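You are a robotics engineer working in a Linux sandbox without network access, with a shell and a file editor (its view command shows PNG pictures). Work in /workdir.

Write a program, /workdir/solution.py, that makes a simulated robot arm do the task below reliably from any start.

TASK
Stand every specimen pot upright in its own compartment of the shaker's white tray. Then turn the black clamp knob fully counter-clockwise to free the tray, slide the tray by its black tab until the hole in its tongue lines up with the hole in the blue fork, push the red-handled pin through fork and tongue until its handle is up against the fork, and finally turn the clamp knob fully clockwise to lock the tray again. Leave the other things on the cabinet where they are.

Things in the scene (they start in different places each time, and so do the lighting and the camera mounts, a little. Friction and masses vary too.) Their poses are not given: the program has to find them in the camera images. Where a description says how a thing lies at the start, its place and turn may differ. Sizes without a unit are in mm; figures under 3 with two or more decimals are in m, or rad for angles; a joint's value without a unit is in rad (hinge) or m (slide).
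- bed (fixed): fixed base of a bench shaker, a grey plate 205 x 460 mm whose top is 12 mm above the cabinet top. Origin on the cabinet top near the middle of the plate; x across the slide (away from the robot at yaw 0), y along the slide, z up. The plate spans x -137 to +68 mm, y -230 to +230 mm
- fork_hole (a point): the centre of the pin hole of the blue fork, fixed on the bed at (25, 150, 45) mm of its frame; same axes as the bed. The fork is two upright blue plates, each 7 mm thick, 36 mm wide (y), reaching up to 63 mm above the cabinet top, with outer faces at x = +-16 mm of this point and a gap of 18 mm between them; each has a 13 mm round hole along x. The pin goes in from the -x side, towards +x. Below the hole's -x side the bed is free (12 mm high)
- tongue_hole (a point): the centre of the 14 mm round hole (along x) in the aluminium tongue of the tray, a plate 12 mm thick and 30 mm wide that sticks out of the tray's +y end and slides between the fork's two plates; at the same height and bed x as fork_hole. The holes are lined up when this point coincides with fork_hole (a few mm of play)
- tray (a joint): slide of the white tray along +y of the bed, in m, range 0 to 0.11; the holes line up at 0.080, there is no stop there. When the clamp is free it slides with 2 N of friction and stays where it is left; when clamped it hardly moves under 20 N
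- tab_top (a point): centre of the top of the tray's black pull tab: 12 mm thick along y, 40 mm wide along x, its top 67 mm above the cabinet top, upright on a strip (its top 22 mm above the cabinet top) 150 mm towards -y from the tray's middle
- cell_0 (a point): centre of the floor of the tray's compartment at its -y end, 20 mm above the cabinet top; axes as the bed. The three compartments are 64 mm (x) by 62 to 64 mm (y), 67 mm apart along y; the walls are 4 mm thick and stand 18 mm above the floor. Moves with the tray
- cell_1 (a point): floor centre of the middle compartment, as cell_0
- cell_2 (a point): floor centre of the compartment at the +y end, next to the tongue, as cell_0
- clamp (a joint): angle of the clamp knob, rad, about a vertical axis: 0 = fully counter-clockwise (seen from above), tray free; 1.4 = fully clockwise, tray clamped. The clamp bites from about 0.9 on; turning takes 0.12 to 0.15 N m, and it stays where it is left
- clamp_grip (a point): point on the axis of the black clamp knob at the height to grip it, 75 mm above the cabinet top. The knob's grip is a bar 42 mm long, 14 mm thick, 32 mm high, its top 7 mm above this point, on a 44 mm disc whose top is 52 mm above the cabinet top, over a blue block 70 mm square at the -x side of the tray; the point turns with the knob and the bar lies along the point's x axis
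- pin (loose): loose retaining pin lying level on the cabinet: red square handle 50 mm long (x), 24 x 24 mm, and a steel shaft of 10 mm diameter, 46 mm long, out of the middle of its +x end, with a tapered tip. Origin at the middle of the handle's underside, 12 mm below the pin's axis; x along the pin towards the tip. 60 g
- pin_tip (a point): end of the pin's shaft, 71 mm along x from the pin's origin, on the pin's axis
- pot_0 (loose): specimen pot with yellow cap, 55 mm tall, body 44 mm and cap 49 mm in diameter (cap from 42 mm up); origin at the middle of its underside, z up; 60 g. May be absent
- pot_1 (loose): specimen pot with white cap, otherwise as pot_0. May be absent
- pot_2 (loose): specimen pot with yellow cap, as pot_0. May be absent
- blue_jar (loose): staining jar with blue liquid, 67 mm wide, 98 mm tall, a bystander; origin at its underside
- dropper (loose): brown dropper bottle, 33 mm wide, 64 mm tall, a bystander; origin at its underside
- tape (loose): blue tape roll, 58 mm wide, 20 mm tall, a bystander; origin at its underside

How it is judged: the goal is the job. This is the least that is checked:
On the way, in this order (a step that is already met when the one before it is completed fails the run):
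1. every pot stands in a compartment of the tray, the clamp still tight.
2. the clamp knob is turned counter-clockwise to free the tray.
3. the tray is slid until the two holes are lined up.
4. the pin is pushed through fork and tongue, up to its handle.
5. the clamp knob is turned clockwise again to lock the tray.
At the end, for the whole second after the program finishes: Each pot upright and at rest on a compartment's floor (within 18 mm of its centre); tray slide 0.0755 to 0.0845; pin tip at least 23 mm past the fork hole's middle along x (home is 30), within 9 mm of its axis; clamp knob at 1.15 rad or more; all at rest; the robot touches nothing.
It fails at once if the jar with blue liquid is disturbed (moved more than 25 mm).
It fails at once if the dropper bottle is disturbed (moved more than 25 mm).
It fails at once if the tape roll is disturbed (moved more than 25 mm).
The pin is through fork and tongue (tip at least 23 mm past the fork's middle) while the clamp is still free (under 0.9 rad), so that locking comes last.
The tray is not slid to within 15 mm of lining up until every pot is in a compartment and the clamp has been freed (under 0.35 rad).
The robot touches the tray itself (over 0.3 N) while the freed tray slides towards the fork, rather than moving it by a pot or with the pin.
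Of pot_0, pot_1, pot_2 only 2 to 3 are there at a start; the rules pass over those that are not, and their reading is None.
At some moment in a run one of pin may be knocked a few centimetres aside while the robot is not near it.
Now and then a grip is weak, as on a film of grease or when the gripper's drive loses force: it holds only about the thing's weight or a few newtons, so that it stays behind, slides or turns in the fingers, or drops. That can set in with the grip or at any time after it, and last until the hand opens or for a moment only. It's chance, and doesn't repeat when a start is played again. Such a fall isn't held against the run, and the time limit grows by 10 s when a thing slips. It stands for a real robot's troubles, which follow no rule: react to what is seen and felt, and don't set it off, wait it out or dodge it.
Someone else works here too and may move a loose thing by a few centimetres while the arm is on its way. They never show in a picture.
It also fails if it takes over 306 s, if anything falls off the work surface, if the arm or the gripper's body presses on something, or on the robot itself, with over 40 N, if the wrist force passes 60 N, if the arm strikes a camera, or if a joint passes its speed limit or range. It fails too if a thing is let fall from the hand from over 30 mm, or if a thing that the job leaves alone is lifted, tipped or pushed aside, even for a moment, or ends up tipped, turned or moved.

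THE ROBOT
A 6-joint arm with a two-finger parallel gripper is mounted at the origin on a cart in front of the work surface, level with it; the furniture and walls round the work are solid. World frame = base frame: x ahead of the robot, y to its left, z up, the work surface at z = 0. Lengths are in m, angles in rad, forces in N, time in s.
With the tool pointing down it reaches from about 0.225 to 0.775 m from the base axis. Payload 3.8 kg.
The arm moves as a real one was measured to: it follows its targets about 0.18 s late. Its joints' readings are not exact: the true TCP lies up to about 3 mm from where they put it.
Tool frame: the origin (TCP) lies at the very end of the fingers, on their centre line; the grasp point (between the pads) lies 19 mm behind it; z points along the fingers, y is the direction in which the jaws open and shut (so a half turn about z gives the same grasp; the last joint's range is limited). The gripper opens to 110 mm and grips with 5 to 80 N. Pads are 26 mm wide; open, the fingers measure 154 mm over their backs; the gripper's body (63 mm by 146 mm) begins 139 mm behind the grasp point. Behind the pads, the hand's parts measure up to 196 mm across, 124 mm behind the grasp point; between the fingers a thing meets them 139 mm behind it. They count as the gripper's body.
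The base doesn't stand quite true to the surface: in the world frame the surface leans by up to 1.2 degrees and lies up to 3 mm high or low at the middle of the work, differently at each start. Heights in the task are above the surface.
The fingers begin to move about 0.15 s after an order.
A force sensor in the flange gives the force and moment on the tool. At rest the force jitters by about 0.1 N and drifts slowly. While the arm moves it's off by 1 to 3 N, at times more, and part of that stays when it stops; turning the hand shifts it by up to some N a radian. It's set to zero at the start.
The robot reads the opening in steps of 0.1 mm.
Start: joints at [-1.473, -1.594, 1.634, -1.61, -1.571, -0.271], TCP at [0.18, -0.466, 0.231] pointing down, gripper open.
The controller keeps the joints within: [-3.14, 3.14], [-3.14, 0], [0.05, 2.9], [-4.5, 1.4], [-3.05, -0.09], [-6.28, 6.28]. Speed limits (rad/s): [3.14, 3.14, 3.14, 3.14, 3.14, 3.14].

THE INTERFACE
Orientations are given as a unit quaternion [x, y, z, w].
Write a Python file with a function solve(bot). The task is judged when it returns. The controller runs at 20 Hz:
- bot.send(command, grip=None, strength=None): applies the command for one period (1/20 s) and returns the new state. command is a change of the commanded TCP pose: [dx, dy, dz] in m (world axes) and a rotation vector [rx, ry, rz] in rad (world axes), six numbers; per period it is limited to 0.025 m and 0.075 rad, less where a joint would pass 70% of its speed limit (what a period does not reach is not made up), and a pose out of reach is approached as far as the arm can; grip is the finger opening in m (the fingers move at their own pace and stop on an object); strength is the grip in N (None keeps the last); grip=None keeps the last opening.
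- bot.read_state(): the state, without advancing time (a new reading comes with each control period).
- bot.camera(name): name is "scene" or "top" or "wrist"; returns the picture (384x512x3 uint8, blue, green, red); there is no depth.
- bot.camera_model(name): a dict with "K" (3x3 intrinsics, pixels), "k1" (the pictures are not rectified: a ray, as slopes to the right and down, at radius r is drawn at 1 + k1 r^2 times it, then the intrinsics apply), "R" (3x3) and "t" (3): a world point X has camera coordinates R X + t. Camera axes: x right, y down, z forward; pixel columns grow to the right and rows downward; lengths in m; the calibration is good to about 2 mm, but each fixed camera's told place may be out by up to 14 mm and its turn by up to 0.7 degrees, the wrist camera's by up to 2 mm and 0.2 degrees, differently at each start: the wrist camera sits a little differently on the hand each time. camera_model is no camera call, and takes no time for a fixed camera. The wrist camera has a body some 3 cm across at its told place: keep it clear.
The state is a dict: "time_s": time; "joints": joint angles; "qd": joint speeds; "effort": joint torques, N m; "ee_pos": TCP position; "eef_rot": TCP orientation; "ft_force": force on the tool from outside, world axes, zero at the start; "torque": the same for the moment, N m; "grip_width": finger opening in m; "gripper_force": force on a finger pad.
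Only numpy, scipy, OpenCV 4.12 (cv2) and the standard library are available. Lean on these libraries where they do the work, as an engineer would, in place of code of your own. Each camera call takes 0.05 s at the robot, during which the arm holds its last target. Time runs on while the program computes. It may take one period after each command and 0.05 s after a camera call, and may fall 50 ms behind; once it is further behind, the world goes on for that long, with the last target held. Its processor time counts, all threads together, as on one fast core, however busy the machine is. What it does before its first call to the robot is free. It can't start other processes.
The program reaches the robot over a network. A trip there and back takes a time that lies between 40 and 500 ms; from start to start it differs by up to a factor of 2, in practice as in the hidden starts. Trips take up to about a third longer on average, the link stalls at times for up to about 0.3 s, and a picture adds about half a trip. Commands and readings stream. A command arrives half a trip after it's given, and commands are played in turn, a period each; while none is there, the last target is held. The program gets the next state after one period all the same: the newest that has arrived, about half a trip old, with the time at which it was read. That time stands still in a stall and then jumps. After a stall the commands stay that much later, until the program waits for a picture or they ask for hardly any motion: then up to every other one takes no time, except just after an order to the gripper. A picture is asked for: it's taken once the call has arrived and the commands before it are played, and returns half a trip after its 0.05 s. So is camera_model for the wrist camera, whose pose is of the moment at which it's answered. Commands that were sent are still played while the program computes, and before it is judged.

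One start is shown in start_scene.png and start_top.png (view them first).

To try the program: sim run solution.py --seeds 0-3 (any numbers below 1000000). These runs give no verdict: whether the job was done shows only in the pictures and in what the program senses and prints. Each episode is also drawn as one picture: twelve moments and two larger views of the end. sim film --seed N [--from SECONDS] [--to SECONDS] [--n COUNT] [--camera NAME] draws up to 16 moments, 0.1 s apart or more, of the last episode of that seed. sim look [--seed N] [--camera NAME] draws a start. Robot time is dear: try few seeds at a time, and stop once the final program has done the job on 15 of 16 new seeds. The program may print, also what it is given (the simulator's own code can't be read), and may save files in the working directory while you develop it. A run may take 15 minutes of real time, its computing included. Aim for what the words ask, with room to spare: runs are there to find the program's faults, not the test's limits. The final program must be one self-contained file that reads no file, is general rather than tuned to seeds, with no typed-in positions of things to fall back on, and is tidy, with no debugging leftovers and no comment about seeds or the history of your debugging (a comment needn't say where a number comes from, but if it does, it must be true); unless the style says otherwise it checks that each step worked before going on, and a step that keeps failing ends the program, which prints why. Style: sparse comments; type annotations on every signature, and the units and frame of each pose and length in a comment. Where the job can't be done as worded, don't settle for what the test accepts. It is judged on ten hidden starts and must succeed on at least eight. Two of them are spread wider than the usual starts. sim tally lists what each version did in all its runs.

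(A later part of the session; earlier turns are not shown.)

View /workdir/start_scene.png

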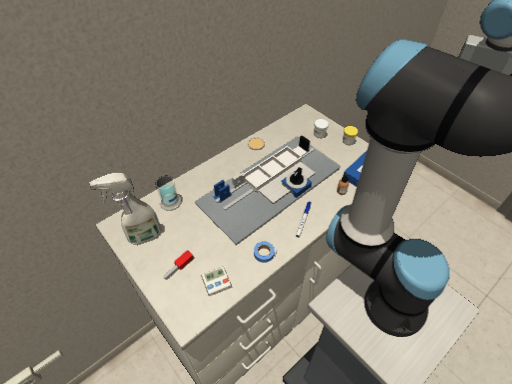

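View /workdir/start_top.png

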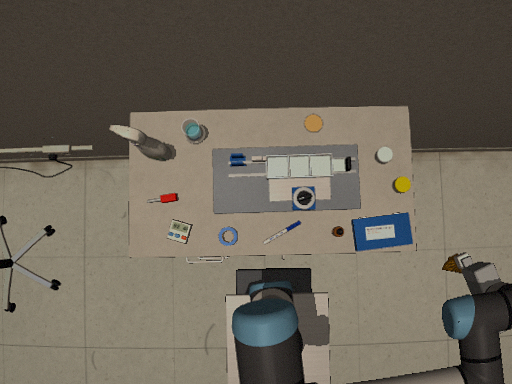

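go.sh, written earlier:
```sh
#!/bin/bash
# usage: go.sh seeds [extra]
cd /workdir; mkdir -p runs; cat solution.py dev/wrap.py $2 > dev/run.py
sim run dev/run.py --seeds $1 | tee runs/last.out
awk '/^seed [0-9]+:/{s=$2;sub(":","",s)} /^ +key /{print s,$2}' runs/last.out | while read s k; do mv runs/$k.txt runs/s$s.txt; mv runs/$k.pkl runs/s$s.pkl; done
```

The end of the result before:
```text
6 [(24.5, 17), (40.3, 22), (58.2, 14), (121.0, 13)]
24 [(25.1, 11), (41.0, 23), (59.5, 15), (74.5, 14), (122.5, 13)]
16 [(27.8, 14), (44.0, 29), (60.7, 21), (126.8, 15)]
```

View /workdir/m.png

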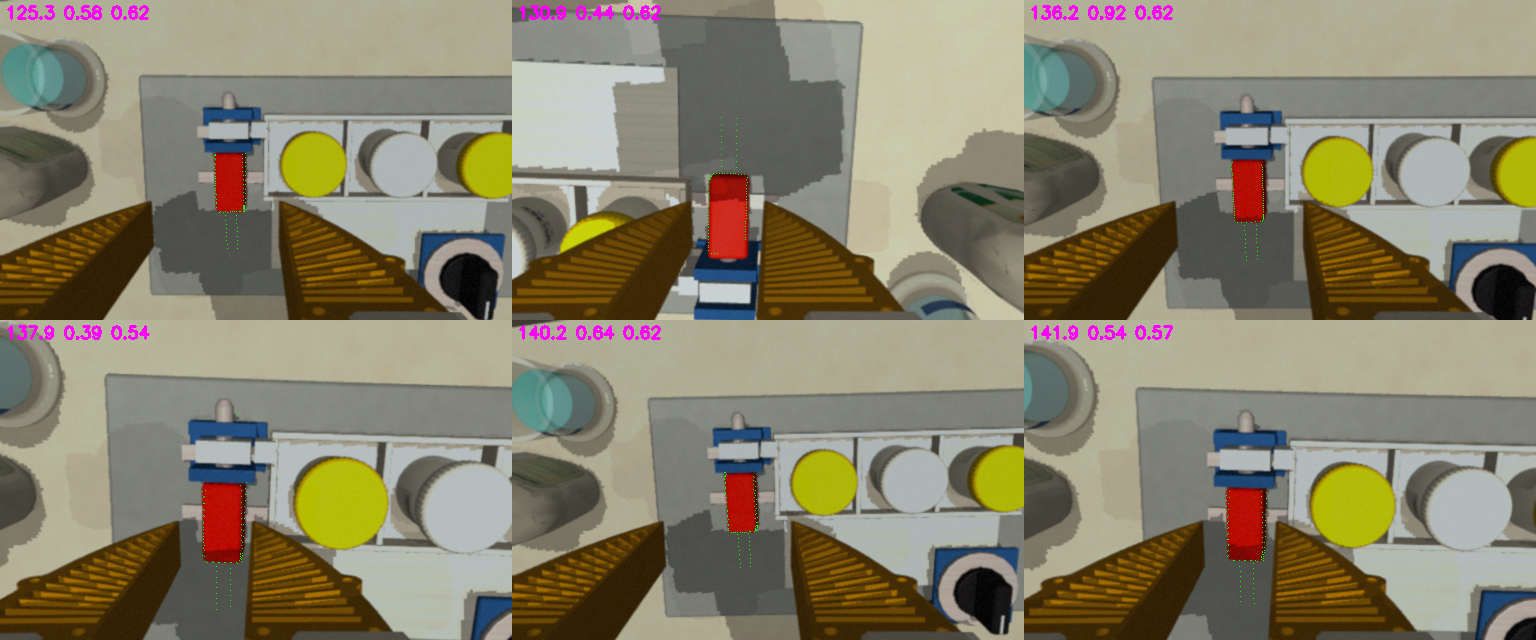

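```bash
cd /workdir; cat > dev/ed.py <<'E'
s=open('/workdir/solution.py').read()
def rep(a,b):
    global s
    assert a in s,a
    s=s.replace(a,b)
def between(a,b,new):
    global s
    i=s.index(a);j=s.index(b,i);s=s[:i]+new+s[j:]
def save(): open('/workdir/solution.py','w').write(s)
E
python3 - <<'E'
import sys;sys.path.insert(0,'dev')
from ed import *
between("def in_fork","def faces_fork",'''def in_fork(pin: Array) -> bool:
    """Whether the shaft, seen from above, reaches into the fork along its hole."""
    shoulder, tip = apply(pin, [(HANDLE[1], 0, 0), PIN_TIP])
    return (abs(yaw_of(pin)) < 0.25 and abs(shoulder[1] - FORK_HOLE[1]) < 0.009
            and shoulder[0] < FORK_FACE + 0.012 and tip[0] > FORK_FACE + 0.005)


''')
between("def fit_pin","def knob_angle",'''def find_pin(view: View, near: Array) -> Fit | None:
    """The pin near a point; its shaft tells which way it points, unless the fork hides it."""
    rough, score = match_pin(view, near, (0.11, 0.11))
    if score < 0.35:
        return None
    sight = view.eye() - apply(rough, (0, 0, HANDLE[5]))
    fits = []
    for turn in (0, np.pi):
        pin = rough @ flat_pose((0, 0, 0), turn)
        pin = shifted(pin, *sight * (pin_height(pin) - pin[2, 3]) / sight[2])
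        sway = (0.1, 0.03) if in_fork(pin) else (0, 0)
        fits.append(fit_edges([view], pin_outline(pin), pin, (0.005, 0.005, 0, *sway, 0.1), (7, 4, 2)))
    return max(fits, key=lambda fit: (in_fork(fit.pose), fit.support))


''')
rep("        for i, j in np.ndindex(2, 2):","        for i, j in np.ndindex(2, 2):")
rep("for along, a, b in ((0, 1, 2), (1, 0, 2), (2, 0, 1)):","for along, a, b in ((0, 1, 2), (1, 0, 2)):")
rep("def box_silhouette(box: Array, eye: Array) -> Array:\n",'def box_silhouette(box: Array, eye: Array) -> Array:\n    """The level edges that bound the box as seen from `eye`."""\n')
rep("STRENGTH = 20.0  # N\n","# Grips, N. Loose things are held lightly, so that they slide in the pads before forces get high.\nLOOSE_GRIP, KNOB_GRIP = 12.0, 20.0\n")
rep("POT_GRIP, PIN_GRIP, KNOB_GRIP, TAB_GRIP =","POT_HOLD, PIN_HOLD, KNOB_HOLD, TAB_HOLD =")
rep("(0, 0, KNOB_GRIP)","(0, 0, KNOB_HOLD)");rep("POT_GRIP","POT_HOLD");rep("PIN_GRIP","PIN_HOLD");rep("TAB_GRIP","TAB_HOLD")
rep("strength=STRENGTH","strength=self.strength");rep("0.7 * STRENGTH","0.7 * self.strength")
rep("        self.gains = np.ones","        self.strength = LOOSE_GRIP\n        self.gains = np.ones")
rep('''opening: float) -> bool:
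        """Grasp, and grasp again from `opening` while the grip feels weak."""
''','''opening: float, strength: float = LOOSE_GRIP) -> bool:
        """Grasp, and grasp again from `opening` while the grip feels weak."""
        self.strength = strength
''')
rep("take(0.014, 0.03)","take(0.014, 0.03, KNOB_GRIP)")
rep('''            if arm.move(shifted(seat, dz=0.02), speed=0.08, limit=6):
                arm.move(shifted(seat, dz=-1.5 * MM), speed=0.025, limit=4)
''','''            arm.set_down(seat)
''')
rep('''        if arm.move(shifted(rest, dz=0.012), speed=0.08, limit=12):
            arm.move(shifted(rest, dz=-MM), speed=0.025, limit=8)
''','''        arm.set_down(rest)
''')
rep("    def look(self)",'''    def set_down(self, seat: Array) -> None:
        """Lower the held thing until it touches, which is expected at the TCP pose `seat`."""
        for above, speed in ((0.028, 0.1), (0.003, 0.035), (-0.001, 0.008)):
            if not self.move(shifted(seat, dz=above), speed=speed, limit=5):
                return

    def look(self)''')
rep("            self.move(start, speed=0.06, limit=5)\n","            self.set_down(start)\n")
rep("""            arm.move(shifted(start, dz=0.02), speed=0.1)
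            arm.move(start, speed=0.025, limit=10)
""","""            arm.move(shifted(start, dz=0.028), speed=0.1)
            arm.set_down(start)
""")
save()
E
cat > dev/x_drop.py <<'E'

import random
def _run(self):
    arm=self.arm;ov=self.survey();pots=self.loose_pots(ov);cl=find_clutter(ov)
    ys=random.choice([[-.02,-.115,-.26],[-.04,-.15,-.22],[.03,-.09,-.19]])
    for k,p in enumerate(pots):
        if not self.pick_pot(p,pots[k+1:],cl): continue
        snd=arm.send;done=[]
        def send(t,**g):
            y=(np.linalg.inv(arm.frame)@t)[1,3]
            if y>ys[k]+.03 and not done: done.append(1);g=dict(grip=.06)
            snd(t,**g)
        arm.send=send
        arm.move(hand_pose(self.cell(2)+(0,0,CARRY_HEIGHT-CELL_FLOOR+POT_HOLD),np.copysign(np.pi/2,yaw_of(arm.pose))),speed=.22)
        arm.send=snd;print('drop',ys[k]);arm.open(.11)
        for dy in (.06,-.06):
            arm.travel(hand_pose((0.03,ys[k]+.02+dy,.17),0));arm.look()
Job.run=_run
E
dev/go.sh 11,12,18,22 dev/x_drop.py | grep -E "seed|drop|Stop|Err"; python3 - <<'E'
import pickle,cv2,numpy as np
rows=[]
for s in (11,12,18,22):
    d=pickle.load(open(f'/workdir/runs/s{s}.pkl','rb'))
    ims=[cv2.imdecode(v['image'],1)[:320] for t,i,v,f,p in d['views'][4:] if abs(p[0,3]-.03)<.001 and abs(p[2,3]-.17)<.001][::2]
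    while len(ims)<3: ims.append(ims[0]*0)
    rows.append(np.hstack(ims))
cv2.imwrite('/workdir/m.png',np.vstack(rows))
E
```

View /workdir/m.png

```text
seed 11: ran (44.65 s, 1.44 s of it while the program computed)
    drop 0.03
    drop -0.09
seed 12: ran (46.08 s, 1.46 s of it while the program computed)
    drop -0.02
    drop -0.115
seed 18: ran (62.52 s, 1.41 s of it while the program computed)
    drop 0.03
    drop -0.09
    drop -0.19
seed 22: ran (46.96 s, 1.4 s of it while the program computed)
    drop -0.02
    drop -0.115
seed 11 drawn, picture: /workdir/pics/film_37_11.png
seed 12 drawn, picture: /workdir/pics/film_37_12.png
seed 18 drawn, picture: /workdir/pics/film_37_18.png
seed 22 drawn, picture: /workdir/pics/film_37_22.png
```

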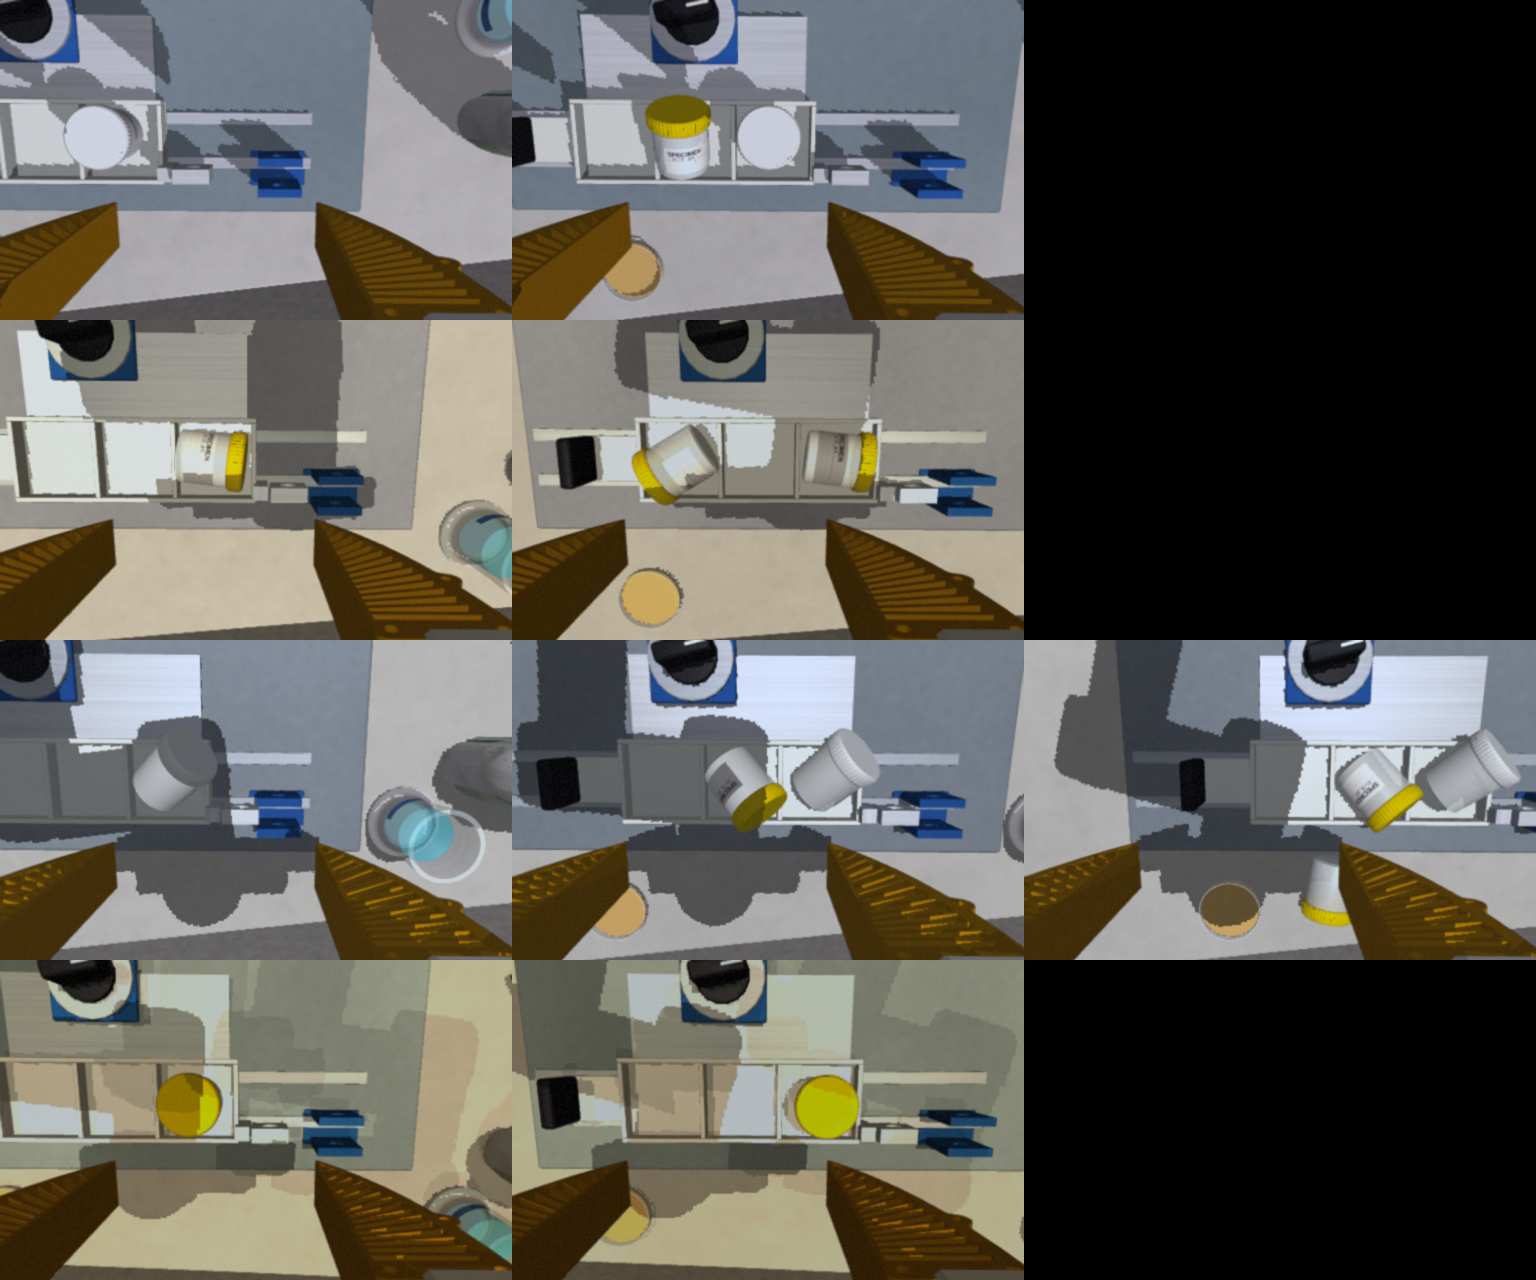

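```bash
cd /workdir; grep -E "peaks" runs/last.out; for s in 11 12 22; do cat runs/s$s.txt; done; python3 dev/gr.py 11 12 18 22
```

```text
  peaks (forces smoothed over 0.04 s; joint_speed as a share of its limit): {'wrist_N': 1.33, 'joint_speed': 0.34}; upsets: ['pin knocked at 28.3 s']
  peaks (forces smoothed over 0.04 s; joint_speed as a share of its limit): {'wrist_N': 1.34, 'joint_speed': 0.37}; upsets: ['pin knocked at 10.5 s']
  peaks (forces smoothed over 0.04 s; joint_speed as a share of its limit): {'wrist_N': 2.04, 'joint_speed': 0.5}; upsets: ['pot_0 was moved 35 mm at 13.8 s', 'pin knocked at 20.9 s']
  peaks (forces smoothed over 0.04 s; joint_speed as a share of its limit): {'wrist_N': 1.8, 'joint_speed': 0.41}
   0.0 match_tray -> -0.0560
survey Fit(<[15.9  0.7 -2.2] y-0.5 p0.0> sl -0.7 sup 0.89) mount [1.6 2.3 1. ]
  12.1 find_wall -> 0.7379
  12.1 find_caps -> [[ 110. -302.    0.], [  -6. -310.    0.]]
  12.1 jaw_yaw -> -1.5708
  15.1 find_caps -> [[  -6. -311.    0.]]
  16.5 find_caps -> [[  -6.6 -311.8    0. ]]
  18.8 grasp -> True w=45.0 at <[  -6.7 -311.    28. ] y-90.0 p0.0>
  20.2 pick_pot -> True
  28.0 jaw_yaw -> 0.7854
  30.3 find_caps -> [[ 112. -304.    0.]]
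  31.7 find_caps -> [[ 113.  -304.7    0. ]]
  34.0 grasp -> True w=45.5 at <[ 112.  -303.6   28. ] y45.0 p0.0>
  35.4 pick_pot -> True
   0.0 match_tray -> -0.0230
survey Fit(<[ -0.2 -12.3   3.2] y0.0 p-0.6> sl -0.2 sup 0.91) mount [ 1.5  0.4 -0.7]
  12.3 find_wall -> 0.7389
  12.3 find_caps -> [[  88. -286.    0.], [ -44. -304.    0.]]
  12.3 jaw_yaw -> -1.5708
  15.3 find_caps -> [[  91. -285.    0.]]
  16.8 find_caps -> [[  91.5 -284.9    0. ]]
  19.2 grasp -> True w=45.4 at <[  91.6 -284.8   28. ] y-90.0 p-0.0>
  20.6 pick_pot -> True
  28.6 jaw_yaw -> -1.5708
  31.3 find_caps -> [[ -41. -305.    0.]]
  32.8 find_caps -> [[ -40.4 -304.5    0. ]]
  35.2 grasp -> True w=45.3 at <[ -40.2 -304.3   28. ] y-90.0 p0.0>
  36.6 pick_pot -> True
   0.0 match_tray -> -0.0390
survey Fit(<[ 1.5  2.4 -1.9] y0.2 p1.0> sl -0.2 sup 0.91) mount [1.6 1.5 0.8]
  12.2 find_wall -> 0.7373
  12.2 find_caps -> [[-142. -290.    0.], [  18. -282.    0.], [ -68. -322.    0.]]
  12.2 jaw_yaw -> 1.3090
  14.9 find_caps -> [[  20. -284.    0.]]
  16.3 find_caps -> [[  20.5 -283.6    0. ]]
  18.6 grasp -> True w=45.5 at <[  19.7 -283.4   28. ] y75.0 p0.0>
  20.0 pick_pot -> True
  27.6 jaw_yaw -> 0.2618
  29.9 find_caps -> [[-143. -290.    0.]]
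  31.3 find_caps -> [[-143.4 -291.1    0. ]]
  33.6 grasp -> True w=46.2 at <[-143.5 -289.9   28. ] y15.0 p0.0>
  35.0 pick_pot -> True
  42.8 jaw_yaw -> -1.5708
  45.5 find_caps -> []
  45.5 pick_pot -> False
11 18.48:44.9/17.0 18.52:45.0/12.0 22.88:54.1/0.0
 33.73:45.4/16.1 33.77:45.5/12.0 37.12:53.3/0.0

12 18.88:47.1/0.6 18.93:45.4/12.0 22.57:51.8/0.0
 34.86:47.1/0.6 34.90:45.3/12.0 38.15:50.0/0.0

18 18.36:45.7/11.9 22.81:48.7/0.1
 36.00:45.4/12.0 39.20:48.6/0.1
 51.35:46.0/11.9 52.25:46.0/5.5 52.30:44.9/12.0 54.45:47.9/0.3 54.50:55.8/0.0

22 18.32:45.5/11.6 21.87:46.1/5.5 21.92:54.2/0.0
 33.31:46.2/11.9 36.51:46.8/5.7 36.56:54.6/0.0
```

View /workdir/pics/film_37_22.png

```bash
cd /workdir; python3 - <<'E'
import pickle,cv2,numpy as np
ims=[cv2.imdecode(pickle.load(open(f'/workdir/runs/s{s}.pkl','rb'))['pics'][0][2],1) for s in (11,12,22)]
d=pickle.load(open('/workdir/runs/s22.pkl','rb'))
cv2.imwrite('/workdir/m.png',np.vstack([np.hstack(ims),np.hstack([cv2.imdecode(v[2]['image'],1) for v in d['views'][-3:]])]))
E
```

View /workdir/m.png

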